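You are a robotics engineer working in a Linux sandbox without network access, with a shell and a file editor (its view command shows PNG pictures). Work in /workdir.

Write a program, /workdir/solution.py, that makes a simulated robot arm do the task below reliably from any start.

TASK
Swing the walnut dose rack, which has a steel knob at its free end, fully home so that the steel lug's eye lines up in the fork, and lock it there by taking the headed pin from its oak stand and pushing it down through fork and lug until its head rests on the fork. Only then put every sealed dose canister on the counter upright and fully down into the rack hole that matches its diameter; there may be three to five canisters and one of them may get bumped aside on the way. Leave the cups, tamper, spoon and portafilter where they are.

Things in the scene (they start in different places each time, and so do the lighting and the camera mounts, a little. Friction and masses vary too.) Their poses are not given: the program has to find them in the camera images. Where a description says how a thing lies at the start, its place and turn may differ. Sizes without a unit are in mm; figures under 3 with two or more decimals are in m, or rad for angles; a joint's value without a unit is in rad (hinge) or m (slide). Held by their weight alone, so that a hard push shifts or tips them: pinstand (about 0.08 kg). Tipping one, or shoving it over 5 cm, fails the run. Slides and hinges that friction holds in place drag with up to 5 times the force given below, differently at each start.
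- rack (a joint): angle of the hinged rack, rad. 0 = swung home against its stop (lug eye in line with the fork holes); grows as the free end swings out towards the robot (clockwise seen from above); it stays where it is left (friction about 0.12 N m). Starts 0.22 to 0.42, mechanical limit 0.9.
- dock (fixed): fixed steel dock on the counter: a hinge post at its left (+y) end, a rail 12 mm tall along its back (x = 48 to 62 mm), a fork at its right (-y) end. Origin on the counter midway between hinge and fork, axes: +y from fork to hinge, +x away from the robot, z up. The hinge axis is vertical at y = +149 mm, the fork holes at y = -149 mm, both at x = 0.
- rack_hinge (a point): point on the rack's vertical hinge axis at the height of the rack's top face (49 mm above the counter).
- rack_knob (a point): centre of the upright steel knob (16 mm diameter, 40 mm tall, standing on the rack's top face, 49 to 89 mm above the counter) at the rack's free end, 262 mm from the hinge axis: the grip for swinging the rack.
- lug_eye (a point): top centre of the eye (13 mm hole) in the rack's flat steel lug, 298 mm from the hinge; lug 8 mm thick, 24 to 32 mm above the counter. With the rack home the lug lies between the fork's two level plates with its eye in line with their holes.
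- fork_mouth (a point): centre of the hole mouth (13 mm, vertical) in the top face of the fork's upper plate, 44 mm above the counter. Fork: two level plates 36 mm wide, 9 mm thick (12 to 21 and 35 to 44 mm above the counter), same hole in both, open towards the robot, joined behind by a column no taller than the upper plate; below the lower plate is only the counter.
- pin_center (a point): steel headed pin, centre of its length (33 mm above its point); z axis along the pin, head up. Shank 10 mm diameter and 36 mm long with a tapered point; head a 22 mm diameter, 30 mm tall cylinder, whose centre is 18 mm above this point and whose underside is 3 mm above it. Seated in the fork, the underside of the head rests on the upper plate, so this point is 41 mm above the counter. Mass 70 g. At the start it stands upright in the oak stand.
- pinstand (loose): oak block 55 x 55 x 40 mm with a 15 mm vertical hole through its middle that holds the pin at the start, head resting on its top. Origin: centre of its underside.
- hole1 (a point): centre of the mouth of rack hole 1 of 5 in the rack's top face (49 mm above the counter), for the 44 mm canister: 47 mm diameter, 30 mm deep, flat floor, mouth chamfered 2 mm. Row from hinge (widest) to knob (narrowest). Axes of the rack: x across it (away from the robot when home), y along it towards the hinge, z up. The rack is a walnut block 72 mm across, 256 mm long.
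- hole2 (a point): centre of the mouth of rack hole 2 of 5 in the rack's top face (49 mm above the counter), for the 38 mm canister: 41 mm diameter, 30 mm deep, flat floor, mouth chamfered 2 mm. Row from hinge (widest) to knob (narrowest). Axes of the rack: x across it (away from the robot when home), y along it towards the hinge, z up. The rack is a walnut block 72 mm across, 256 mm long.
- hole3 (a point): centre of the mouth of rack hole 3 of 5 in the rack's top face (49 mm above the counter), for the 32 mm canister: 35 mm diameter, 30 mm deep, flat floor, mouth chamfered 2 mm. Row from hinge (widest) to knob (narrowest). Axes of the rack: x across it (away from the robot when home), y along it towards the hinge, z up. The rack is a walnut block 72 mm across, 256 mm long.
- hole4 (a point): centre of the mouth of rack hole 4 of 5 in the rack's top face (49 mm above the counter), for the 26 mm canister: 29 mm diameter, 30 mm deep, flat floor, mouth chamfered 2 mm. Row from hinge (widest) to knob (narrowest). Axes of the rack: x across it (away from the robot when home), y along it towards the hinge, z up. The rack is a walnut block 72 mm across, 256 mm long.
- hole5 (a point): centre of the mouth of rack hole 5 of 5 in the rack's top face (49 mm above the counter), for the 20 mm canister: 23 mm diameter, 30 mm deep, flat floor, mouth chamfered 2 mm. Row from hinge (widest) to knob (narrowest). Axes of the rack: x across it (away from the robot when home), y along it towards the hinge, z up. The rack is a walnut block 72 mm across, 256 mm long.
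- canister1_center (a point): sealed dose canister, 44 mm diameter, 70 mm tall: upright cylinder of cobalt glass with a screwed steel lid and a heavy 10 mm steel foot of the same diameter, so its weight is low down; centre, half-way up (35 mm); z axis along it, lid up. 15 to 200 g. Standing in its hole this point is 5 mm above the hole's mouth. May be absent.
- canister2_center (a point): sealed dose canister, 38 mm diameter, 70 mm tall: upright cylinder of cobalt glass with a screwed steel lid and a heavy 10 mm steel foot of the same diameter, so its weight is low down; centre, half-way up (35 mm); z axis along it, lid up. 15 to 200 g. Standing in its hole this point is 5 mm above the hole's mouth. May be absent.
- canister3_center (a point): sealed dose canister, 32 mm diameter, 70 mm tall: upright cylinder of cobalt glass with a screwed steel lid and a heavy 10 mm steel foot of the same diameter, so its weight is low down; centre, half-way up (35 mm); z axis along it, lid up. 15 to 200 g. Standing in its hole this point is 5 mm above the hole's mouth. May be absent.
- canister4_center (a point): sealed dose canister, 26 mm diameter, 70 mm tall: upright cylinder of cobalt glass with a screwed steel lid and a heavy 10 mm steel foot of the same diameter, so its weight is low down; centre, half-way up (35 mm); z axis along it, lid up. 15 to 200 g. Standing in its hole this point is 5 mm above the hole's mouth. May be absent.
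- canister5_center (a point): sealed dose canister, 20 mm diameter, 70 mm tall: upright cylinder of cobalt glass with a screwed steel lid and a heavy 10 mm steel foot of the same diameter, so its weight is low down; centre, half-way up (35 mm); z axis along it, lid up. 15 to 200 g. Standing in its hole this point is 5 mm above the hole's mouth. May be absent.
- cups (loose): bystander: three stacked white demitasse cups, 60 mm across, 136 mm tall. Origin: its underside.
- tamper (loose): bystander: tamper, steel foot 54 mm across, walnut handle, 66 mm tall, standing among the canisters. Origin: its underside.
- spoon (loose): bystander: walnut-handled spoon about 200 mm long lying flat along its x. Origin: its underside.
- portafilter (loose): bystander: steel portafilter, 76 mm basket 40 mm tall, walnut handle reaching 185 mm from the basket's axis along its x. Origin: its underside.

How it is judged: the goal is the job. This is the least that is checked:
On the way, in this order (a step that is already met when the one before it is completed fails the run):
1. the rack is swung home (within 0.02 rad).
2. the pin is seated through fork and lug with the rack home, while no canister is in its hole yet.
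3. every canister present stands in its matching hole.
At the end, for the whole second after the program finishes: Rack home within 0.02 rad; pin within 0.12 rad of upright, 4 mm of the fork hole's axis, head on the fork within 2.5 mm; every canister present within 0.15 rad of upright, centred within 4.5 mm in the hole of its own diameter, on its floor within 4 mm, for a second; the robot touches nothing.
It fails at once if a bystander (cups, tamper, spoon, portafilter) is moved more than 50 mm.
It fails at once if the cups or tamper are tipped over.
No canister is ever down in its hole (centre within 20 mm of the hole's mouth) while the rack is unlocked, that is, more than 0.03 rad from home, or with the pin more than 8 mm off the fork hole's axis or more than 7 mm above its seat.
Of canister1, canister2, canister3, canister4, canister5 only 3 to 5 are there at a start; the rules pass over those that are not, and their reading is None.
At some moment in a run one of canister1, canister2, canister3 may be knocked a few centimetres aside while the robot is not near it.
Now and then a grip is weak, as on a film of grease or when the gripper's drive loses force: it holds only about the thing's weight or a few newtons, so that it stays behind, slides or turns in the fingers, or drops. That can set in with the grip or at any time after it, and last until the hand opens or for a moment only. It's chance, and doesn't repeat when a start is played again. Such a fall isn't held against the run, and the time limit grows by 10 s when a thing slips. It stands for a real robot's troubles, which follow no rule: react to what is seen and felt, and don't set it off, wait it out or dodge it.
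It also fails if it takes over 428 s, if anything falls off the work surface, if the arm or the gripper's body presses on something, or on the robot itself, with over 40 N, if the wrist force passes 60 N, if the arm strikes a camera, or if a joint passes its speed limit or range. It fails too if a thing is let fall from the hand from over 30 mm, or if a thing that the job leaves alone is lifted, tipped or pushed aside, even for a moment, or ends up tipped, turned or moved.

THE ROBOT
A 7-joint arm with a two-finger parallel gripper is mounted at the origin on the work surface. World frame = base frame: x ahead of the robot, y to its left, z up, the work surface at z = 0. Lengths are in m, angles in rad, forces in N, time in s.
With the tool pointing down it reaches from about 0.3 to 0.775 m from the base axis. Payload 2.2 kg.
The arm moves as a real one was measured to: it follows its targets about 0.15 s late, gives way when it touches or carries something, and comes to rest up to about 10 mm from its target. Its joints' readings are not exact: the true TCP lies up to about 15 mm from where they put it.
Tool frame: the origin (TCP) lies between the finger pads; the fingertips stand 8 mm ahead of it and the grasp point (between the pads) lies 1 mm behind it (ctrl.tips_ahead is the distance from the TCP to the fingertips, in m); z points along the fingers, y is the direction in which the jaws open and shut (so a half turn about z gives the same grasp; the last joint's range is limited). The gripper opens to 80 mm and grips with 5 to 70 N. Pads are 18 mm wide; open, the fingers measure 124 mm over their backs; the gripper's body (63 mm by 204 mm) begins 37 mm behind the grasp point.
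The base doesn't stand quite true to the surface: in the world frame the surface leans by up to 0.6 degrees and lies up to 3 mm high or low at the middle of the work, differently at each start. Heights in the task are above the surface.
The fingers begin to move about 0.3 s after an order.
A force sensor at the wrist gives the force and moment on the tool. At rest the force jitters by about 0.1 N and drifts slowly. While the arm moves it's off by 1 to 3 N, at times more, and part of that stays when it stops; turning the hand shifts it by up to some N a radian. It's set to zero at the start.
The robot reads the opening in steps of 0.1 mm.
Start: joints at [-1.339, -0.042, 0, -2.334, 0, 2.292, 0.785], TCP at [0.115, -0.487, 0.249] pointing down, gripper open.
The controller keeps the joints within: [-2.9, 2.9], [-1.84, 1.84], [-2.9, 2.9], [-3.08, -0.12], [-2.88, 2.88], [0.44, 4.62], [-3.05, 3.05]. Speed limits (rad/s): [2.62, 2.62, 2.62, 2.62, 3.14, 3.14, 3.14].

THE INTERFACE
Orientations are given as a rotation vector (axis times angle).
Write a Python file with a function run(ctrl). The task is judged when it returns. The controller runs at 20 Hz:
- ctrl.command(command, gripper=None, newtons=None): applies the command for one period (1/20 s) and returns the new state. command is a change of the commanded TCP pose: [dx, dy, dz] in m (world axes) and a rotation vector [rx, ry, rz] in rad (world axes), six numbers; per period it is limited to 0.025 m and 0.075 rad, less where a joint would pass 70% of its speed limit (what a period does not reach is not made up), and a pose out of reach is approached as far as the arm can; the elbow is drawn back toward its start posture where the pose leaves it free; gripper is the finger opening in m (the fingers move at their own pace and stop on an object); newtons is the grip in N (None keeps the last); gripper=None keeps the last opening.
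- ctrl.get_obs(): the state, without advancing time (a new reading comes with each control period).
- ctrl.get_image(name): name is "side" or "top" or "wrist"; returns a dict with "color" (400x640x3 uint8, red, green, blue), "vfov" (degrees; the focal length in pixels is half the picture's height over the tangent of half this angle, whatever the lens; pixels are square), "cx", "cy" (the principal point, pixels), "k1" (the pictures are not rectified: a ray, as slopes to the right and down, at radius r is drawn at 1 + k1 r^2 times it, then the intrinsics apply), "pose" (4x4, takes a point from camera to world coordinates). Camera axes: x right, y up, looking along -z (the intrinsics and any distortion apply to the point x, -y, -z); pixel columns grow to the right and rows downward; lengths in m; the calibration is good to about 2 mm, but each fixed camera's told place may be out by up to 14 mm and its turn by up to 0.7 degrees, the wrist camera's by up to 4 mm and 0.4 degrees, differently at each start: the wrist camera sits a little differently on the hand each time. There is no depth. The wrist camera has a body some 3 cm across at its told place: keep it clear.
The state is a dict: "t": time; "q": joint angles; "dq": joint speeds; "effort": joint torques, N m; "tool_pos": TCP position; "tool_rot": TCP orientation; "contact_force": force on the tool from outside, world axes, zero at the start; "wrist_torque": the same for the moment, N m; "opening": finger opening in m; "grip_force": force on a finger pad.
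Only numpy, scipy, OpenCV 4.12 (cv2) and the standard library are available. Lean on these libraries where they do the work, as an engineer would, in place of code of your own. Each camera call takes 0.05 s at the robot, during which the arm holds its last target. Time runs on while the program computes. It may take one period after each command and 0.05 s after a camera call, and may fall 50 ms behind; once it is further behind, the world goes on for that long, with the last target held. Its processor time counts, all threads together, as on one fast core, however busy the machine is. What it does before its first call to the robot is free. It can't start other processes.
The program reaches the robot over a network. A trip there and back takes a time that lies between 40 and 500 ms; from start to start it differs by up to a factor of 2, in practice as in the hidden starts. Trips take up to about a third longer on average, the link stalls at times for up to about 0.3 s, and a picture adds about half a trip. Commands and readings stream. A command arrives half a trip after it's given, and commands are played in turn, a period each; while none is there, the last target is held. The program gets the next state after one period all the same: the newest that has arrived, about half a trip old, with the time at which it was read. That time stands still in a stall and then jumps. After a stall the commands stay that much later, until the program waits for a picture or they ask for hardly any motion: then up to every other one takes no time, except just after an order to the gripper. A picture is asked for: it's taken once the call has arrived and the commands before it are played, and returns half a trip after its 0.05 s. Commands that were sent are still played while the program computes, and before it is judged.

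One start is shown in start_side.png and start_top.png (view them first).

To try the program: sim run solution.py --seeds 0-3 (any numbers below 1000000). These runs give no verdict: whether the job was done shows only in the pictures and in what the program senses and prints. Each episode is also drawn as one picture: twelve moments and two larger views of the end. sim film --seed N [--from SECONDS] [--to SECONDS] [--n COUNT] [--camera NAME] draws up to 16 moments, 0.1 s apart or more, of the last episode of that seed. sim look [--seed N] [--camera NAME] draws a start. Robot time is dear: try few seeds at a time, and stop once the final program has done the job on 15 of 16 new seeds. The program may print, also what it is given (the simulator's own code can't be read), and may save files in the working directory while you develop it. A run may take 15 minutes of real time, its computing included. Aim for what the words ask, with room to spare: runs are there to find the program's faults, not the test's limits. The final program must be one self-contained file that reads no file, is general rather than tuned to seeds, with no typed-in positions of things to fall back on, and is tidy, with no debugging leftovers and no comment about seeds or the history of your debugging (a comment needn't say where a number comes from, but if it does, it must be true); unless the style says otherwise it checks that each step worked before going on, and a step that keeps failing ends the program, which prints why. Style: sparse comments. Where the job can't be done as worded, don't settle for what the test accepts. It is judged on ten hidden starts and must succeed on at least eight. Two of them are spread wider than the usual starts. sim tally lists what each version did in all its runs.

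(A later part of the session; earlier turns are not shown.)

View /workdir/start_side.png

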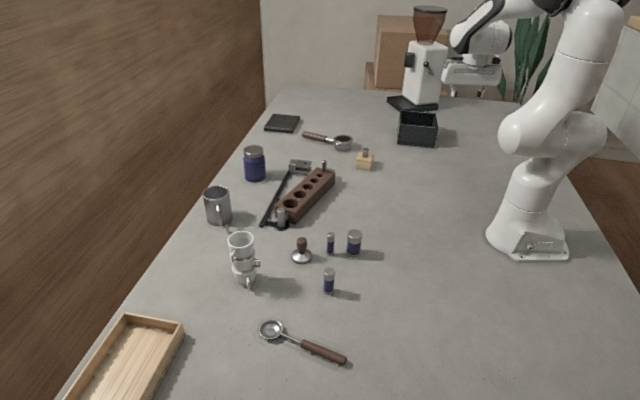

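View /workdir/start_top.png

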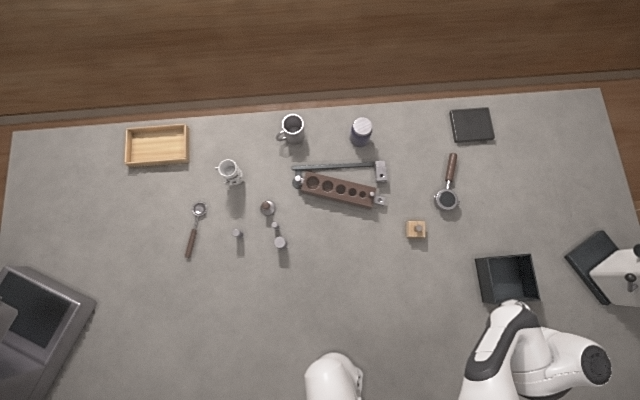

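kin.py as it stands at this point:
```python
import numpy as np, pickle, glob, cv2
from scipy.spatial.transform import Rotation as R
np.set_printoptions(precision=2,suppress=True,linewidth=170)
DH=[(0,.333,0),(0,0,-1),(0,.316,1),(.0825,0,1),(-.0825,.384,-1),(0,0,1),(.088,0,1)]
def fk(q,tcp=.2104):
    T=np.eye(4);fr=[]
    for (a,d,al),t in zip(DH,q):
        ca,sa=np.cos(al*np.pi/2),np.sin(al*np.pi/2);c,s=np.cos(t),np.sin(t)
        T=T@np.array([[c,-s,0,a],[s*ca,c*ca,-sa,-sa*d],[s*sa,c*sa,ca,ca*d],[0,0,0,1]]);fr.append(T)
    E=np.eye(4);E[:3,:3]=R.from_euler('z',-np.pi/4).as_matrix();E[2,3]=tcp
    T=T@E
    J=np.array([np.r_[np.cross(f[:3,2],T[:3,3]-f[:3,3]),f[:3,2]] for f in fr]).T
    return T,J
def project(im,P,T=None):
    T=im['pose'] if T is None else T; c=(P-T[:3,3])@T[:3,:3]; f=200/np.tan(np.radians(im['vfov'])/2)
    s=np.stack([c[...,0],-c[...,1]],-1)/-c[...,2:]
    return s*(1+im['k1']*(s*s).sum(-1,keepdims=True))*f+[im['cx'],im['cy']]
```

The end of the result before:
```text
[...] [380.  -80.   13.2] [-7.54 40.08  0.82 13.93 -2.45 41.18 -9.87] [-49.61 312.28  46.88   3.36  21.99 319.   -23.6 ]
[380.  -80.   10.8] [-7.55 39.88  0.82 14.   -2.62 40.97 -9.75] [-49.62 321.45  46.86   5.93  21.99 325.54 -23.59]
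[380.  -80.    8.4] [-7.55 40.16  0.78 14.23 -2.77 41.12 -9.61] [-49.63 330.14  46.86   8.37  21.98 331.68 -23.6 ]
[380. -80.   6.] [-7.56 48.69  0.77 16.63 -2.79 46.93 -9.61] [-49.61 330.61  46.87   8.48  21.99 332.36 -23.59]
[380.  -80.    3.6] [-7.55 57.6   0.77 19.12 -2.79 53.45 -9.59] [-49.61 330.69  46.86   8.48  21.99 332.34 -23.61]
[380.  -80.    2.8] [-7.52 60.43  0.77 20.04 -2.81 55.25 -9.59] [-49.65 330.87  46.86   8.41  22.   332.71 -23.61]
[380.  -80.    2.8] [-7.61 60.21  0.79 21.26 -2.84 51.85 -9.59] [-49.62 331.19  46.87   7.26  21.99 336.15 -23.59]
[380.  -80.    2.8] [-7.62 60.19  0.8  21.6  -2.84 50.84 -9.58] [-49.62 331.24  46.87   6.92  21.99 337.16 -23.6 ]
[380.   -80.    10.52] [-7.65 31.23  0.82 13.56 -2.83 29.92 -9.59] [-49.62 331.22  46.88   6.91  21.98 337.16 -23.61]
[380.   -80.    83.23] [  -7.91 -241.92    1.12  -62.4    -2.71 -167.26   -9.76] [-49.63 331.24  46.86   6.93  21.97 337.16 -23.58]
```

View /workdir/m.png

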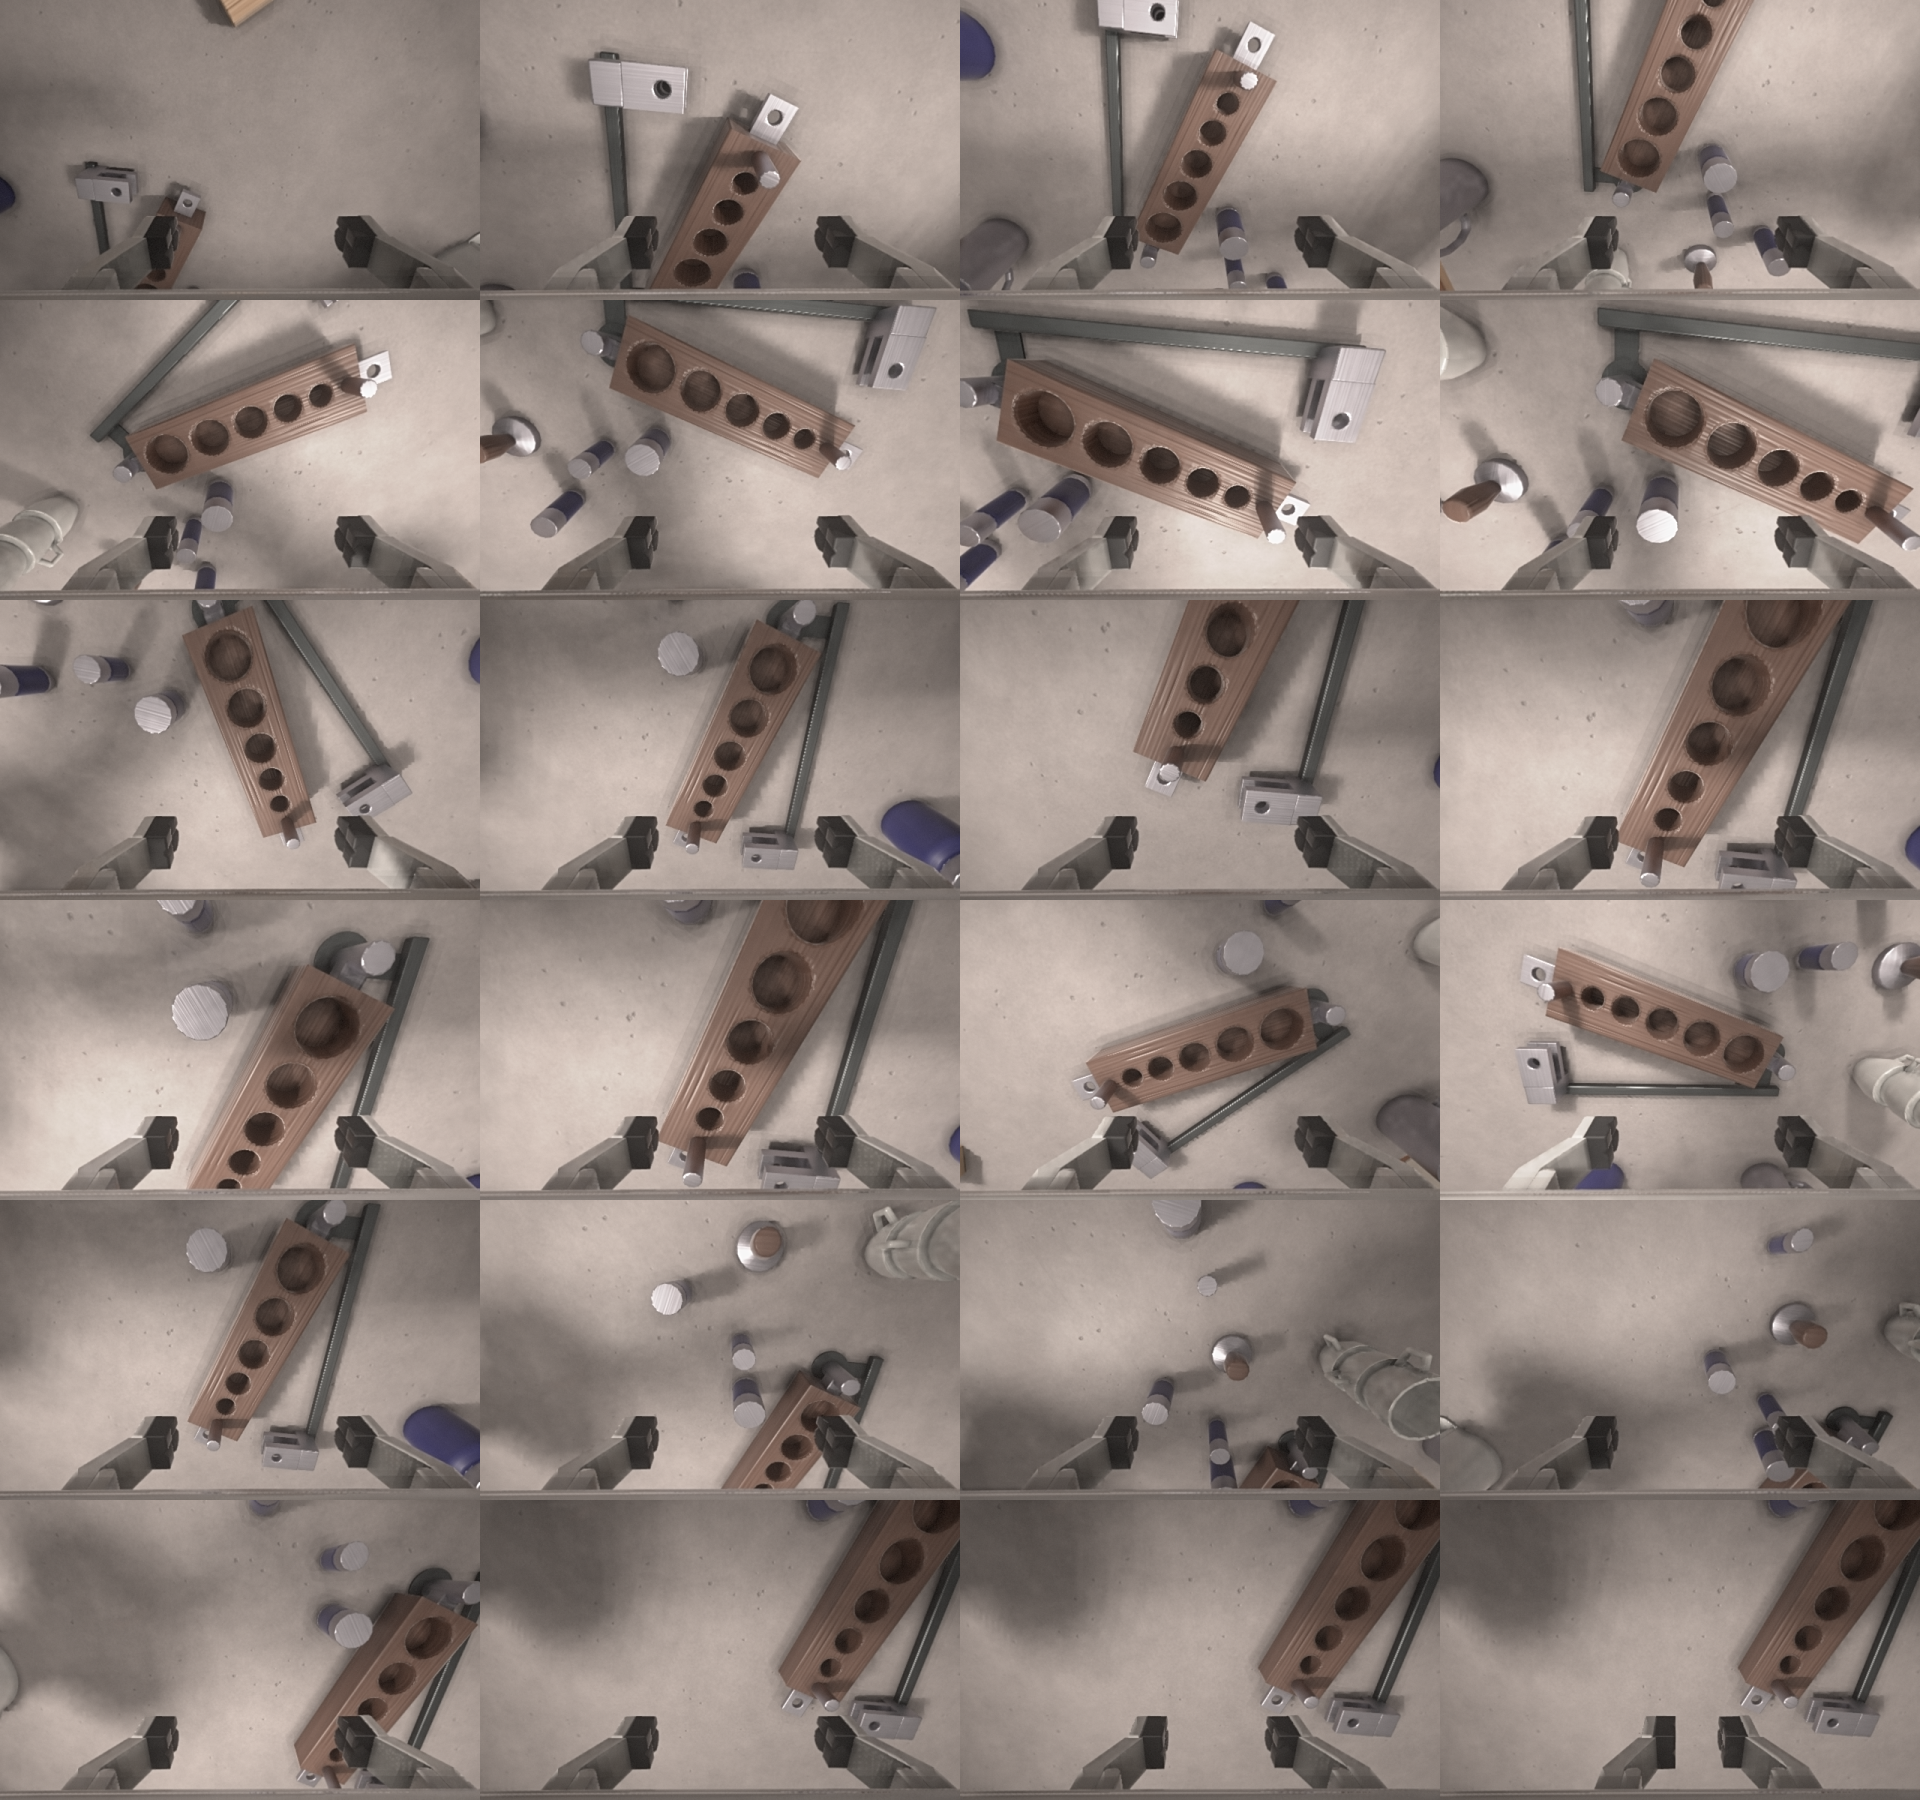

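```bash
cd /workdir; cat > a2.py <<'E'
from kin import *
D,L=pickle.load(open(sorted(glob.glob('data/q*'))[-1],'rb'))
Rd=R.from_euler('z',np.pi/2)*R.from_euler('x',np.pi)
P=np.array([l[0] for l in L]);tt=np.array([l[1]['t'] for l in L])
for lag in (4,5,6,7,8):
  X=[];Y=[];V=[];Js=[]
  for i in range(len(L)-500,len(L)-32):
    o=L[i][1];T,J=fk(o['q'],.2096);e=np.r_[P[i-lag]-T[:3,3],(Rd*R.from_matrix(T[:3,:3]).inv()).as_rotvec()]
    X.append(e);Y.append(o['effort']);V.append(L[i+2][1]['q']-L[i-2][1]['q']);Js.append(J)
  X,Y,V,Js=map(np.array,(X,Y,V,Js))
  if lag==6:
    Q=np.array([L[i][1]['q'] for i in range(len(L)-500,len(L)-32)])
    for k in range(0,len(X),8):
        J=Js[k];dq=np.linalg.pinv(J)@X[k]
        K=np.diag([40,30,50,25,35,25,10])+J.T@np.diag([750,750,750,15,15,15])@J
        print(np.round(V[k]*1e3).astype(int),K@dq,Y[k]-Y[0])
E
python3 a2.py
```

```text
[-1  0  1  0  0  0  0] [-0.8  -0.17  1.2   1.23  0.54  1.14 -0.33] [0. 0. 0. 0. 0. 0. 0.]
[-1  0  1  1  0  0  0] [-0.66 -0.43  1.24  1.97  0.49  1.31 -0.32] [ 0.02 -0.06  0.02  0.23 -0.09  0.02  0.03]
[0 0 1 2 0 0 0] [-0.63 -0.05  1.18  1.91  0.49  1.13 -0.29] [ 0.01  0.26  0.04  0.23 -0.16 -0.18  0.08]
[0 0 1 2 0 0 0] [-0.59  0.38  1.15  1.79  0.49  0.92 -0.26] [-0.01  0.54  0.03  0.33 -0.22 -0.34  0.12]
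[0 0 1 2 0 0 0] [-0.55  0.81  1.11  1.66  0.49  0.71 -0.23] [ 0.    0.84  0.03  0.41 -0.27 -0.53  0.16]
[0 1 1 3 0 0 0] [-0.53  1.22  1.08  1.5   0.5   0.49 -0.21] [-0.01  1.    0.03  0.5  -0.31 -0.7   0.19]
[0 2 1 3 0 0 0] [-0.6   1.45  0.95  0.76  0.5   0.19 -0.18] [-0.02  0.78  0.01  0.42 -0.34 -0.79  0.23]
[0 0 0 0 0 0 0] [-0.58  1.39  0.92  0.71  0.48  0.19 -0.18] [-0.02  0.73  0.05  0.51 -0.4  -0.78  0.23]
[0 0 0 0 0 0 0] [-0.59  1.45  0.87  0.56  0.46  0.15 -0.18] [ 0.01  0.74  0.05  0.52 -0.43 -0.77  0.24]
[-1  1  0  0  0  0  0] [-0.65  1.75  0.78 -0.53  0.44 -0.08 -0.2 ] [-0.01  0.77  0.05 -0.16 -0.47 -0.8   0.22]
[-1  0  0 -1  0  0  0] [-0.65  1.86  0.76 -1.43  0.39 -0.24 -0.22] [-0.01  0.75  0.07 -0.96 -0.52 -0.81  0.2 ]
[-1  0  0 -2  0  0  0] [-0.64  1.45  0.74 -1.35  0.35 -0.05 -0.25] [-0.01  0.44  0.08 -0.96 -0.56 -0.62  0.17]
[-1  0  0 -2  0  0  0] [-0.64  1.01  0.72 -1.21  0.3   0.17 -0.27] [-0.    0.15  0.08 -1.05 -0.57 -0.45  0.15]
[-1  0  0 -2  0  0  0] [-0.61  0.52  0.73 -0.91  0.26  0.42 -0.29] [-0.01 -0.15  0.07 -1.13 -0.61 -0.27  0.12]
[0 0 0 0 0 0 0] [-0.52  0.11  0.8  -0.26  0.23  0.66 -0.3 ] [ 0.01 -0.27  0.09 -1.14 -0.64 -0.22  0.1 ]
[0 0 0 0 0 0 0] [-0.52  0.1   0.78 -0.26  0.22  0.66 -0.3 ] [ 0.   -0.27  0.09 -1.13 -0.65 -0.22  0.12]
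[0 0 1 0 0 0 0] [ 0.02  0.15  1.23 -0.41  0.16  0.63 -0.25] [ 0.16 -0.27  0.14 -1.17 -0.69 -0.23  0.14]
[0 0 2 0 0 0 0] [ 0.36  0.09  1.27 -0.42  0.14  0.65 -0.13] [ 0.47 -0.32  0.1  -1.21 -0.68 -0.18  0.26]
[0 0 2 0 0 0 0] [ 0.71  0.02  1.33 -0.42  0.13  0.69 -0.01] [ 0.84 -0.38  0.14 -1.21 -0.69 -0.14  0.39]
[0 0 2 0 0 0 0] [ 1.05 -0.08  1.36 -0.38  0.12  0.74  0.11] [ 1.21 -0.42  0.16 -1.22 -0.69 -0.11  0.5 ]
[0 0 2 0 0 0 0] [ 1.37 -0.15  1.39 -0.35  0.1   0.78  0.24] [ 1.59 -0.48  0.17 -1.22 -0.71 -0.08  0.62]
[0 0 1 0 0 0 0] [ 1.15 -0.27  0.93 -0.19  0.15  0.85  0.32] [ 1.87 -0.54  0.12 -1.24 -0.69 -0.07  0.72]
[0 0 0 0 0 0 0] [ 1.09 -0.29  0.84 -0.16  0.16  0.86  0.32] [ 1.89 -0.52  0.17 -1.25 -0.71 -0.06  0.71]
[0 0 0 0 0 0 0] [ 0.98 -0.3   0.74 -0.13  0.17  0.86  0.32] [ 1.87 -0.54  0.16 -1.24 -0.69 -0.05  0.72]
[0 0 0 0 0 0 0] [ 0.07 -0.38 -0.08  0.09  0.26  0.92  0.26] [ 1.19 -0.56 -0.4  -1.11 -0.59 -0.04  0.66]
[0 0 0 0 0 0 0] [-0.84 -0.46 -0.9   0.31  0.36  0.97  0.19] [ 0.27 -0.61 -1.16 -0.92 -0.46 -0.03  0.61]
[-3  0  0  0  0  0  0] [-1.4  -0.54 -1.37  0.55  0.37  1.02  0.11] [-0.03 -0.65 -1.44 -0.72 -0.48 -0.01  0.47]
[-3  0  0  0  0  0  0] [-1.38 -0.62 -1.25  0.78  0.22  1.07 -0.03] [-0.01 -0.7  -1.41 -0.5  -0.54  0.04  0.33]
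[-3  0  0  0  0  0  0] [-1.32 -0.7  -1.11  1.    0.08  1.12 -0.16] [-0.01 -0.74 -1.41 -0.3  -0.6   0.03  0.19]
[0 0 0 0 0 0 0] [-0.88 -0.7  -0.67  1.01 -0.03  1.13 -0.19] [ 0.07 -0.75 -1.31 -0.25 -0.63  0.05  0.16]
[0 0 0 0 0 0 0] [-0.88 -0.7  -0.67  1.01 -0.03  1.13 -0.19] [ 0.06 -0.76 -1.3  -0.25 -0.64  0.04  0.17]
[0 0 0 0 0 0 0] [-0.88 -1.3  -0.67  1.23 -0.03  1.11 -0.19] [ 0.04 -0.98 -1.29 -0.17 -0.65  0.04  0.16]
[ 0 -1  0  0  0  0  0] [-0.88 -2.23 -0.67  1.55 -0.03  1.08 -0.19] [ 0.05 -1.92 -1.28  0.14 -0.64 -0.    0.16]
[ 0 -3  0  0  0  0  0] [-0.89 -2.12 -0.67  0.89 -0.03  0.64 -0.19] [ 0.05 -1.74 -1.29 -0.21 -0.65 -0.32  0.16]
[ 0 -3  0  0  0  0  0] [-0.89 -1.93 -0.66  0.19 -0.02  0.18 -0.2 ] [ 0.04 -1.72 -1.29 -0.47 -0.65 -0.61  0.16]
[ 0 -3  0  0  0  0  0] [-0.9  -1.71 -0.65 -0.55 -0.01 -0.3  -0.2 ] [ 0.06 -1.67 -1.3  -0.76 -0.66 -0.93  0.16]
[ 0 -2  0 -1  0  0  0] [-0.9  -1.03 -0.65 -1.26 -0.01 -0.68 -0.2 ] [ 0.03 -1.5  -1.3  -0.88 -0.65 -1.14  0.16]
[0 0 0 0 0 0 0] [-0.9  -0.97 -0.65 -1.19 -0.01 -0.67 -0.2 ] [ 0.04 -1.55 -1.3  -0.82 -0.65 -1.12  0.16]
[0 0 0 0 0 0 0] [-0.9  -0.85 -0.65 -1.23 -0.01 -0.66 -0.2 ] [ 0.03 -1.54 -1.29 -0.81 -0.64 -1.12  0.16]
[ 0  0  0 -1  0  0  0] [-0.9  -0.06 -0.65 -1.33 -0.01 -0.54 -0.2 ] [ 0.03 -0.97 -1.28 -0.84 -0.65 -1.03  0.16]
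[ 0  0  0 -1  0  0  0] [-0.9   0.58 -0.65 -1.2  -0.01 -0.34 -0.2 ] [ 0.03 -0.19 -1.3  -0.87 -0.66 -0.92  0.16]
[ 0  0  0 -1  0  0  0] [-0.89  1.22 -0.65 -1.05 -0.01 -0.13 -0.2 ] [ 0.04  0.59 -1.27 -0.92 -0.65 -0.78  0.16]
[ 0  0  0 -1  0  0  0] [-0.89  1.89 -0.65 -0.95 -0.01  0.06 -0.2 ] [ 0.03  1.35 -1.3  -0.92 -0.66 -0.69  0.18]
[0 3 0 0 0 0 0] [-0.89  1.94 -0.65 -0.46 -0.02  0.41 -0.2 ] [ 0.02  1.46 -1.29 -0.73 -0.67 -0.42  0.17]
[0 0 0 0 0 0 0] [-0.89  1.26 -0.66  0.19 -0.02  0.67 -0.2 ] [ 0.03  1.35 -1.28 -0.57 -0.67 -0.27  0.15]
[0 0 0 0 0 0 0] [-0.89  1.26 -0.66  0.2  -0.02  0.68 -0.2 ] [ 0.02  1.35 -1.29 -0.55 -0.67 -0.29  0.18]
[0 1 0 0 0 0 0] [-0.89  2.04 -0.66 -0.09 -0.02  0.7  -0.19] [ 0.03  1.58 -1.28 -0.62 -0.67 -0.28  0.16]
[0 4 0 0 0 2 0] [-0.88  1.87 -0.67  0.78 -0.03  1.28 -0.19] [ 0.03  1.37 -1.27 -0.19 -0.68  0.11  0.16]
[0 5 0 0 0 6 0] [-0.88  1.85 -0.67  1.18 -0.03  1.38 -0.19] [ 0.04  1.28 -1.26 -0.05 -0.66  0.09  0.18]
[0 6 0 1 0 4 0] [-0.88  1.85 -0.67  1.28 -0.04  1.38 -0.19] [ 0.03  1.14 -1.27 -0.23 -0.69  0.09  0.16]
[0 6 0 1 0 4 0] [-0.89  1.89 -0.67  1.27 -0.04  1.38 -0.19] [ 0.03  0.95 -1.27 -0.4  -0.68  0.09  0.16]
[0 6 0 1 0 4 0] [-0.89  1.9  -0.68  1.29 -0.05  1.38 -0.19] [ 0.03  0.79 -1.25 -0.57 -0.68  0.09  0.16]
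[0 6 0 2 0 4 0] [-0.9   1.88 -0.69  1.31 -0.05  1.37 -0.18] [ 0.04  0.6  -1.23 -0.76 -0.69  0.11  0.17]
[0 6 0 2 0 4 0] [-0.9   1.91 -0.7   1.31 -0.06  1.37 -0.18] [ 0.04  0.44 -1.22 -0.91 -0.7   0.09  0.17]
[0 6 0 2 0 4 0] [-0.9   1.91 -0.7   1.32 -0.06  1.37 -0.18] [ 0.03  0.26 -1.22 -1.07 -0.7   0.1   0.16]
[0 0 0 0 0 0 0] [-0.9   2.53 -0.71  1.12 -0.06  1.35 -0.18] [ 0.03  1.11 -1.22 -1.35 -0.71  0.11  0.16]
[0 0 0 0 0 0 0] [-0.9   3.79 -0.7   0.73 -0.06  1.37 -0.18] [ 0.03  2.32 -1.22 -1.7  -0.7   0.12  0.17]
[ 0  0  0 -1  0  2  0] [-0.9   5.04 -0.7   0.36 -0.07  1.35 -0.18] [ 0.04  3.53 -1.24 -1.98 -0.71  0.06  0.16]
[0 0 0 0 0 0 0] [-0.9   5.05 -0.71  0.39 -0.06  1.23 -0.18] [ 0.02  3.99 -1.22 -2.05 -0.71  0.02  0.17]
```

```bash
cd /workdir; cat > probe3.py <<'E'
import numpy as np, pickle
from scipy.spatial.transform import Rotation as R
def run(ctrl):
    o=ctrl.get_obs(); L=[]
    S={'p':np.array(o['tool_pos']),'r':R.from_rotvec(o['tool_rot'])}
    def to(p,r,tag):
        o=ctrl.command(np.r_[p-S['p'],(r*S['r'].inv()).as_rotvec()]);S['p']=p;S['r']=r;L.append((tag,p,r.as_rotvec(),o))
    rng=np.random.default_rng(0)
    for tag,(p,y) in enumerate([([.52,-.2,.2],-1.57),([.56,0,.18],1.57),([.42,.2,.2],0)]):
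        p=np.array(p);r=R.from_euler('z',y)*R.from_euler('x',np.pi);p0,r0=S['p'],S['r'];w=(r*r0.inv()).as_rotvec()
        if tag==1:w=np.array([0,0,3.14])
        for k in (1-np.cos(np.linspace(0,np.pi,110)))/2: to(p0+(p-p0)*k,R.from_rotvec(w*k)*r0,-1)
        om=rng.uniform(.35,.9,6)
        for t in np.arange(0,28,.05):
            s=np.sin(om*t)*[.01,.01,.01,.05,.05,.05]
            to(p+s[:3],R.from_rotvec(s[3:])*r,tag)
    pickle.dump(L,open('data/id.pkl','wb'))
E
sim run probe3.py --seeds 6
cat > a3.py <<'E'
from kin import *
from scipy.optimize import least_squares
L=pickle.load(open('data/id.pkl','rb'))
for lag in (4,6,7,8,9,10):
  rows=[]
  for tag in range(3):
    I=[i for i,l in enumerate(L) if l[0]==tag][40:-5]
    Q=np.array([L[i][3]['q'] for i in I]);E=np.array([L[i][3]['effort'] for i in I]);V=np.array([L[i+2][3]['q']-L[i-2][3]['q'] for i in I])/.2
    Js=[];X=[]
    for i in I:
        T,J=fk(L[i][3]['q'],.2096);Js.append(J);X.append(np.r_[L[i-lag][1]-T[:3,3],(R.from_rotvec(L[i-lag][2])*R.from_matrix(T[:3,:3]).inv()).as_rotvec()])
    Js=np.array(Js);X=np.array(X);dq=np.einsum('nij,nj->ni',np.linalg.pinv(Js),X)
    N=np.array([np.linalg.svd(J)[2][-1] for J in Js]);N*=np.sign(N[:,:1])
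    rows.append((Q,E,V,Js,X,dq,N))
  def res(p,show=False):
    out=[]
    for Q,E,V,Js,X,dq,N in rows:
        tau=dq*p[:7]+np.einsum('nji,nj->ni',Js,X*np.repeat(p[7:9],3))
        A=np.c_[np.ones(len(Q)),Q[:,[1,3,5,4]]-Q[:,[1,3,5,4]].mean(0)]
        r=E-tau; n=N*p[:7]; n/=np.linalg.norm(n,axis=1)[:,None]
        g=A@np.linalg.lstsq(A,r,rcond=None)[0]; r=r-g
        al=(r*n).sum(1)[:,None]*n; r-=al;out.append(r.ravel())
        if show:
            t=E-g
            print('  +',np.array([np.median(t[V[:,j]>.004,j]) for j in range(7)]),'-',np.array([np.median(t[V[:,j]<-.004,j]) for j in range(7)]),'sd',np.array([np.std(t[V[:,j]>.004,j]) for j in range(7)]))
    return np.concatenate(out)
  s=least_squares(res,[40,30,50,25,35,25,10,400,15]);print(lag,s.x,np.std(s.fun));res(s.x,True)
E
python3 a3.py
```

```bash
cd /workdir; cat > a4.py <<'E'
from kin import *
from scipy.optimize import least_squares
import sys
# study: bundle adjustment on counter speckle
def rect(im,T,z=0,res=.0007):
    X,Y=np.meshgrid(np.arange(.25,.8,res),np.arange(-.4,.45,res),indexing='ij')
    return X,Y
def pose(v): T=np.eye(4);T[:3,:3]=R.from_rotvec(v[3:]).as_matrix();T[:3,3]=v[:3];return T
def rays(im,uv):
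    f=200/np.tan(np.radians(im['vfov'])/2);s=(uv-[im['cx'],im['cy']])/f;u=s/(1+im['k1']*(s*s).sum(1)[:,None])
    return np.c_[u[:,0],-u[:,1],-np.ones(len(u))]
def ground(T,r,pl):
    d=r@T[:3,:3].T;n=np.array([-pl[0],-pl[1],1]);k=(pl[2]-(T[:3,3]-[.5,0,0])@n)/(d@n);return T[:3,3]+d*k[:,None]
for f in sorted(glob.glob('data/q*')):
    D,L=pickle.load(open(f,'rb'));V=[d for d in D[3:25]]
    X,Y=rect(None,None);G=[];M=[]
    for n,im,o in V:
        uv=project(im,np.stack([X,Y,0*X],-1)).astype('f4');c=im['color'].astype('f4')
        g=np.log(c.mean(2)+5);hp=cv2.GaussianBlur(g,(0,0),.8)-cv2.GaussianBlur(g,(0,0),4)
        ch=np.log(c[...,0]+5)-np.log(c[...,2]+5);ch=cv2.GaussianBlur(ch-np.median(ch),(0,0),2)
        bad=(cv2.GaussianBlur(abs(hp),(0,0),3)>.03)|(abs(ch)>.1);bad[290:]=1
        bad=cv2.dilate(bad.astype('u1'),np.ones((7,7)))
        G.append(cv2.remap(hp,uv,None,1));M.append(cv2.erode(cv2.remap(1-bad,uv,None,0),np.ones((41,41))))
    obs=[]
    for i in range(len(V)):
      for j in range(i+1,len(V)):
        m=(M[i]&M[j])[::40,::40];pp=np.argwhere(m)*40;got=[]
        for a,b in pp[np.random.permutation(len(pp))[:25]]:
            if a<50 or b<50 or a>X.shape[0]-51 or b>X.shape[1]-51:continue
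            s=cv2.matchTemplate(G[j][a-50:a+51,b-50:b+51],G[i][a-20:a+21,b-20:b+21],cv2.TM_CCOEFF_NORMED)
            u,v=np.unravel_index(s.argmax(),s.shape)
            if s.max()<.55 or min(u,v)<1 or max(u,v)>59:continue
            du=.5*(s[u-1,v]-s[u+1,v])/(s[u-1,v]+s[u+1,v]-2*s[u,v]);dv=.5*(s[u,v-1]-s[u,v+1])/(s[u,v-1]+s[u,v+1]-2*s[u,v])
            p=np.array([X[a,b],Y[a,b],0]);got.append((p,p+np.array([u+du-30,v+dv-30,0])*.0007))
        if len(got)>2:
            got=np.array(got);obs.append((i,j,rays(V[i][1],project(V[i][1],got[:,0])),rays(V[j][1],project(V[j][1],got[:,1]))))
    Mt=np.mean([np.linalg.inv(fk(o['q'],.2096)[0])@im['pose'] for n,im,o in V],0)
    tool=[im['pose']@np.linalg.inv(Mt) for n,im,o in V]
    def poses(p,mode):
        Ts=[]
        for k,(n,im,o) in enumerate(V):
            T=tool[k]
            if mode>=1: T=T@np.linalg.inv(fk(o['q'],.2096)[0])@fk(o['q']+p[9:16],.2096)[0]
            T=T@pose(p[3:9])@Mt
            if mode==2: T=T@pose(p[16+6*k:22+6*k])
            Ts.append(T)
        return Ts
    def res(p,mode):
        Ts=poses(p,mode)
        r=np.concatenate([(ground(Ts[i],a,p)-ground(Ts[j],b,p))[:,:2].ravel() for i,j,a,b in obs])*1e3
        return np.r_[r,p[3:6]/.003*.3,p[6:9]/.005*.3,p[9:16]/.01*.3,p[16:]/.001]
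    print(f,len(obs),sum(len(o[2]) for o in obs),'raw',np.median(abs(res(np.zeros(16),0))))
    for mode in (0,1,2):
        p0=np.zeros(16) if mode<2 else np.r_[s.x,np.zeros(6*len(V))]
        s=least_squares(res,p0,args=(mode,),loss='soft_l1',f_scale=.3,x_scale=.001,max_nfev=15);print(mode,np.median(abs(s.fun)),s.x[:3]*1e3,s.x[3:9]*1e3,s.x[9:16]*1e3)
    print(s.x[16:].reshape(-1,6).std(0)*1e3)
    pickle.dump((poses(s.x,2),s.x,Mt),open(f.replace('/q','/cal_'),'wb'))
E
python3 a4.py
```

```text
seed 6: ran (102.12 s)
  peaks (forces smoothed over 0.04 s; joint_speed as a share of its limit): {'wrist_N': 0.34, 'joint_speed': 0.26}
seed 6 drawn, picture: /workdir/pics/film_6_6.png
1 run
4 [213.59  56.31 109.8   19.51  23.52  16.06   8.56 150.37   5.7 ] 0.16859165333188955
  + [1.16 1.1  0.26 0.7  0.84 0.88 0.42] - [-2.76 -1.52 -0.31 -0.64 -0.74 -0.6  -0.38] sd [0.99 0.29 0.11 0.1  0.1  0.18 0.11]
  + [2.29 1.18 1.16 0.69 0.91 0.79 0.49] - [-2.68 -1.35 -0.88 -0.78 -1.18 -0.73 -0.37] sd [1.   0.26 0.46 0.13 0.22 0.25 0.08]
  + [1.22 1.47 1.74 0.7  0.95 0.9  0.36] - [-1.17 -1.83 -0.36 -0.71 -0.74 -0.65 -0.35] sd [0.37 0.3  0.22 0.28 0.24 0.19 0.08]
6 [229.36  58.31 133.42  22.34  25.54  17.51   9.13 183.3    6.56] 0.15310183500365518
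  + [1.15 1.16 0.24 0.73 0.85 0.92 0.4 ] - [-2.69 -1.59 -0.21 -0.62 -0.76 -0.63 -0.38] sd [0.93 0.22 0.13 0.06 0.07 0.13 0.09]
  + [2.24 1.26 1.33 0.7  0.92 0.81 0.48] - [-2.62 -1.42 -0.95 -0.8  -1.19 -0.77 -0.38] sd [0.85 0.21 0.49 0.1  0.17 0.2  0.06]
  + [1.19 1.45 1.76 0.73 0.99 0.94 0.36] - [-1.17 -1.8  -0.35 -0.68 -0.75 -0.68 -0.36] sd [0.33 0.22 0.19 0.25 0.19 0.14 0.06]
7 [238.59  59.22 149.07  24.34  26.73  18.29   9.43 199.58   7.06] 0.14583660013933405
  + [1.14 1.18 0.22 0.73 0.86 0.94 0.39] - [-2.65 -1.64 -0.14 -0.6  -0.77 -0.63 -0.38] sd [0.89 0.19 0.15 0.04 0.06 0.11 0.08]
  + [2.27 1.3  1.43 0.7  0.92 0.82 0.47] - [-2.53 -1.47 -0.99 -0.8  -1.19 -0.79 -0.38] sd [0.77 0.19 0.52 0.09 0.14 0.17 0.05]
  + [1.17 1.43 1.76 0.74 1.01 0.96 0.36] - [-1.16 -1.77 -0.32 -0.66 -0.75 -0.69 -0.37] sd [0.31 0.18 0.16 0.23 0.16 0.12 0.05]
8 [248.46  60.1  168.1   26.86  28.08  19.11   9.75 214.22   7.59] 0.13964939368238435
  + [1.13 1.2  0.21 0.72 0.84 0.97 0.38] - [-2.6  -1.68 -0.06 -0.6  -0.8  -0.64 -0.38] sd [0.85 0.16 0.17 0.04 0.05 0.08 0.07]
  + [2.2  1.33 1.54 0.7  0.92 0.84 0.45] - [-2.42 -1.5  -1.02 -0.8  -1.18 -0.8  -0.38] sd [0.7  0.17 0.55 0.07 0.11 0.13 0.04]
  + [1.15 1.4  1.75 0.76 1.03 0.97 0.36] - [-1.14 -1.74 -0.27 -0.65 -0.75 -0.7  -0.38] sd [0.28 0.15 0.14 0.2  0.12 0.09 0.04]
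9 [258.54  61.01 191.16  29.99  29.62  19.97  10.09 225.35   8.13] 0.13548002856564004
  + [1.11 1.22 0.19 0.74 0.86 0.99 0.36] - [-2.54 -1.71  0.05 -0.6  -0.81 -0.66 -0.37] sd [0.81 0.14 0.2  0.05 0.05 0.05 0.06]
  + [2.12 1.36 1.63 0.7  0.91 0.84 0.44] - [-2.23 -1.52 -1.04 -0.81 -1.18 -0.81 -0.38] sd [0.62 0.15 0.58 0.07 0.09 0.09 0.03]
  + [1.12 1.39 1.72 0.78 1.05 0.99 0.36] - [-1.1  -1.71 -0.21 -0.63 -0.76 -0.72 -0.38] sd [0.26 0.12 0.11 0.18 0.09 0.06 0.03]
10 [268.11  62.08 218.84  33.83  31.42  20.91  10.48 230.52   8.65] 0.13454343403658772
  + [1.08 1.24 0.18 0.76 0.88 1.01 0.34] - [-2.46 -1.75  0.17 -0.59 -0.83 -0.67 -0.35] sd [0.75 0.12 0.23 0.08 0.07 0.03 0.04]
  + [2.03 1.4  1.72 0.71 0.88 0.85 0.43] - [-1.93 -1.57 -1.05 -0.85 -1.18 -0.81 -0.38] sd [0.56 0.14 0.62 0.07 0.08 0.05 0.02]
  + [1.08 1.34 1.67 0.79 1.07 1.   0.36] - [-1.05 -1.7  -0.15 -0.62 -0.76 -0.73 -0.39] sd [0.23 0.12 0.08 0.15 0.05 0.04 0.02]
```

```text
data/q1799218727_4219.pkl 172 2909 raw 1.4627227629673278
0 0.6014190195365865 [22.66 -4.   -0.74] [-1.33 -1.19  3.71 -2.95  6.11 18.47] [0. 0. 0. 0. 0. 0. 0.]
1 0.0841555305828301 [10.04  2.67 -2.32] [-0.28 -1.41  1.75 -4.07  1.68 -0.62] [ 2.56  9.33  4.06 -1.44 19.15 -5.47 -2.55]
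2 0.07621321980592725 [ 9.92  2.96 -1.13] [-0.42 -1.35 -0.08 -4.06  1.92 -0.59] [ 0.49  9.43  4.56 -4.45 18.98 -2.59 -2.43]
[0.08 0.06 0.07 0.09 0.11 0.14]
data/q1799218729_4220.pkl 152 2807 raw 2.496833305493551
0 0.5306407491264542 [12.51  3.3   3.51] [-3.62 -1.72 -1.87  1.78  4.52 15.6 ] [0. 0. 0. 0. 0. 0. 0.]
1 0.08375259775695448 [-0.37  8.01 -0.94] [-2.41 -2.12 -1.25 -0.15 -0.46 -1.13] [ 1.35  9.65  3.54 -0.91 19.07 -5.66 -4.89]
2 0.07520738970973051 [-0.73  8.29 -1.85] [-2.61 -2.04 -1.11 -0.07 -0.03 -1.14] [-0.36 10.55  4.05 -3.32 18.88 -3.08 -4.97]
[0.07 0.05 0.06 0.07 0.11 0.15]
data/q1799218740_4218.pkl 167 2360 raw 1.9157158411830244
0 0.5897374930909256 [ 6.22 -6.73  3.49] [-1.18 -1.05  1.16 -1.61  5.36 22.4 ] [0. 0. 0. 0. 0. 0. 0.]
1 0.08967936159806622 [-5.82 -2.04  3.68] [-0.46 -1.26 -2.92 -2.7   1.95  0.11] [-13.53   9.42   3.8   -1.41  19.05  -5.31   0.45]
2 0.08163837611425973 [-6.45 -1.89  2.61] [-0.66 -1.2  -2.5  -2.69  2.26  0.12] [-8.7   9.64  3.32 -4.61 19.1  -2.37  0.47]
[0.1  0.08 0.07 0.07 0.13 0.15]
```

```bash
cd /workdir; cat > a3.py <<'E'
from kin import *
from scipy.optimize import least_squares
from scipy.signal import savgol_filter as sg
L=pickle.load(open('data/id.pkl','rb'))
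for lag in (6,7,8,9):
  rows=[]
  for tag in range(3):
    I=[i for i,l in enumerate(L) if l[0]==tag][40:-5]
    Q=np.array([L[i][3]['q'] for i in I]);E=np.array([L[i][3]['effort'] for i in I]);V=sg(Q,5,2,1,.05,axis=0)
    Js=[];X=[];Jf=[]
    for i in I:
        T,J=fk(L[i][3]['q'],.2096);Js.append(J);Jf.append(fk(L[i][3]['q'],.107)[1]);X.append(np.r_[L[i-lag][1]-T[:3,3],(R.from_rotvec(L[i-lag][2])*R.from_matrix(T[:3,:3]).inv()).as_rotvec()])
    Js=np.array(Js);X=np.array(X);dq=np.einsum('nij,nj->ni',np.linalg.pinv(Js),X)
    N=np.array([np.linalg.svd(J)[2][-1] for J in Js]);N*=np.sign(N[:,:1])
    rows.append((Q,E,V,Js,np.array(Jf),dq,N))
  def res(p,show=False):
    out=[]
    for Q,E,V,Js,Jf,dq,N in rows:
        J=Jf+(Js-Jf)*p[9]
        K=np.diag(p[:7])+np.einsum('nji,j,njk->nik',J,np.repeat(p[7:9],3),J)
        tau=np.einsum('nij,nj->ni',K,dq-p[10]*V)
        A=np.c_[np.ones(len(Q)),Q[:,[1,3,5,4]]-Q[:,[1,3,5,4]].mean(0)]
        n=N*p[:7]; n/=np.linalg.norm(n,axis=1)[:,None]
        r=E-tau
        g=A@np.linalg.lstsq(A,r,rcond=None)[0]; r=r-g
        al=(r*n).sum(1)[:,None]*n; r-=al;out.append(r.ravel())
        if show:
            t=tau
            print('  +',np.array([np.median(t[V[:,j]>.004,j]) for j in range(7)]),'-',np.array([np.median(t[V[:,j]<-.004,j]) for j in range(7)]),'sd',np.array([np.std(t[V[:,j]>.004,j]) for j in range(7)]))
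    return np.r_[np.concatenate(out),(p[[0,2]]-[40,50])*.3]
  s=least_squares(res,[40,30,50,25,35,25,10,400,15,.5,0]);print(lag,s.x,np.std(s.fun));res(s.x,True)
E
python3 a3.py
cat > a5.py <<'E'
from kin import *
out=[]
for f in sorted(glob.glob('data/q*')):
    D,L=pickle.load(open(f,'rb'));V=D[3:25];Ts,p,Mt=pickle.load(open(f.replace('/q','/cal_'),'rb'))
    o=D[-1][2];T=fk(o['q']+p[9:16],.2096)[0];x,y,z=T[:3,3];print(o['tool_pos']*1e3,'tip above plane',(z-.008-(p[0]*(x-.5)+p[1]*y+p[2]))*1e3)
S=np.eye(4);S[:3,:3]=R.from_rotvec([p[1],-p[0],0]).as_matrix();S[:3,3]=np.array([.5,0,p[2]])-S[:3,:3]@[.5,0,0]
f=sorted(glob.glob('data/q*'))[-1]
X,Y=np.meshgrid(np.arange(.72,.46,-.0004),np.arange(.14,-.3,-.0004),indexing='ij')
for z in(.049,.044):
  A=[]
  for k in (2,5,6,7,8,9,14,15):
    uv=project(V[k][1],np.stack([X,Y,0*X+z],-1),np.linalg.inv(S)@Ts[k]).astype('f4');a=cv2.remap(V[k][1]['color'][:300],uv,None,2).astype('f4');a[a.sum(2)==0]=np.nan;A.append(a)
  out.append(np.nan_to_num(np.nanmean(A,0))[...,::-1])
cv2.imwrite('m.png',np.vstack(out))
E
python3 a5.py 2>/dev/null
```

View /workdir/m.png

```text
6 [ 43.5   39.36  47.03  16.64  30.22  21.22   9.09 558.37  11.69  -0.01   0.18] 0.09836026852742118
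  + [0.22 1.23 0.18 0.6  0.89 0.95 0.36] - [-0.86 -1.86  0.22 -0.52 -0.78 -0.58 -0.4 ] sd [0.41 0.11 0.1  0.13 0.17 0.06 0.05]
  + [0.75 1.4  0.8  0.64 0.88 0.84 0.43] - [-0.57 -1.51 -0.2  -0.79 -1.17 -0.81 -0.38] sd [0.48 0.14 0.26 0.14 0.17 0.09 0.06]
  + [0.54 1.23 1.36 1.   1.09 1.   0.36] - [-0.6  -1.66 -0.07 -0.69 -0.75 -0.71 -0.38] sd [0.37 0.22 0.14 0.21 0.12 0.09 0.05]
7 [ 42.88  37.45  47.52  17.88  30.8   21.66   9.14 590.78  12.44  -0.01   0.15] 0.08834943677954832
  + [0.2  1.22 0.17 0.61 0.92 0.97 0.36] - [-0.85 -1.87  0.23 -0.52 -0.76 -0.59 -0.41] sd [0.39 0.1  0.1  0.12 0.17 0.05 0.04]
  + [0.79 1.44 0.77 0.64 0.87 0.85 0.44] - [-0.55 -1.56 -0.16 -0.79 -1.17 -0.83 -0.39] sd [0.45 0.12 0.28 0.12 0.16 0.08 0.05]
  + [0.54 1.25 1.37 1.01 1.1  1.02 0.37] - [-0.63 -1.69 -0.07 -0.67 -0.76 -0.72 -0.4 ] sd [0.37 0.19 0.14 0.18 0.1  0.07 0.05]
8 [ 42.25  35.58  48.02  19.33  31.4   22.08   9.17 620.15  13.15  -0.01   0.12] 0.08092198383607703
  + [0.19 1.21 0.16 0.63 0.95 0.99 0.35] - [-0.83 -1.89  0.23 -0.52 -0.76 -0.61 -0.42] sd [0.36 0.1  0.11 0.1  0.18 0.05 0.04]
  + [0.83 1.48 0.74 0.64 0.87 0.85 0.44] - [-0.54 -1.59 -0.13 -0.8  -1.16 -0.85 -0.39] sd [0.41 0.1  0.29 0.11 0.14 0.06 0.04]
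  + [0.55 1.28 1.38 1.03 1.11 1.04 0.37] - [-0.65 -1.72 -0.06 -0.66 -0.78 -0.72 -0.41] sd [0.37 0.15 0.14 0.15 0.08 0.05 0.04]
9 [ 41.62  33.84  48.52  21.01  32.03  22.5    9.19 645.25  13.8   -0.01   0.09] 0.0775621658785102
  + [0.18 1.18 0.15 0.65 0.97 1.01 0.35] - [-0.82 -1.9   0.24 -0.53 -0.76 -0.63 -0.42] sd [0.34 0.11 0.11 0.09 0.18 0.05 0.04]
  + [0.85 1.52 0.72 0.64 0.86 0.87 0.43] - [-0.52 -1.62 -0.08 -0.81 -1.17 -0.86 -0.39] sd [0.38 0.09 0.3  0.09 0.14 0.05 0.04]
  + [0.55 1.31 1.39 1.04 1.12 1.06 0.37] - [-0.66 -1.73 -0.05 -0.64 -0.8  -0.73 -0.42] sd [0.36 0.12 0.14 0.13 0.07 0.04 0.04]
[381.15 -77.97 100.47] tip above plane 91.47395507321013
[381.33 -78.   100.26] tip above plane 90.93217162323367
[381.37 -77.97 100.14] tip above plane 84.8990281486965
```

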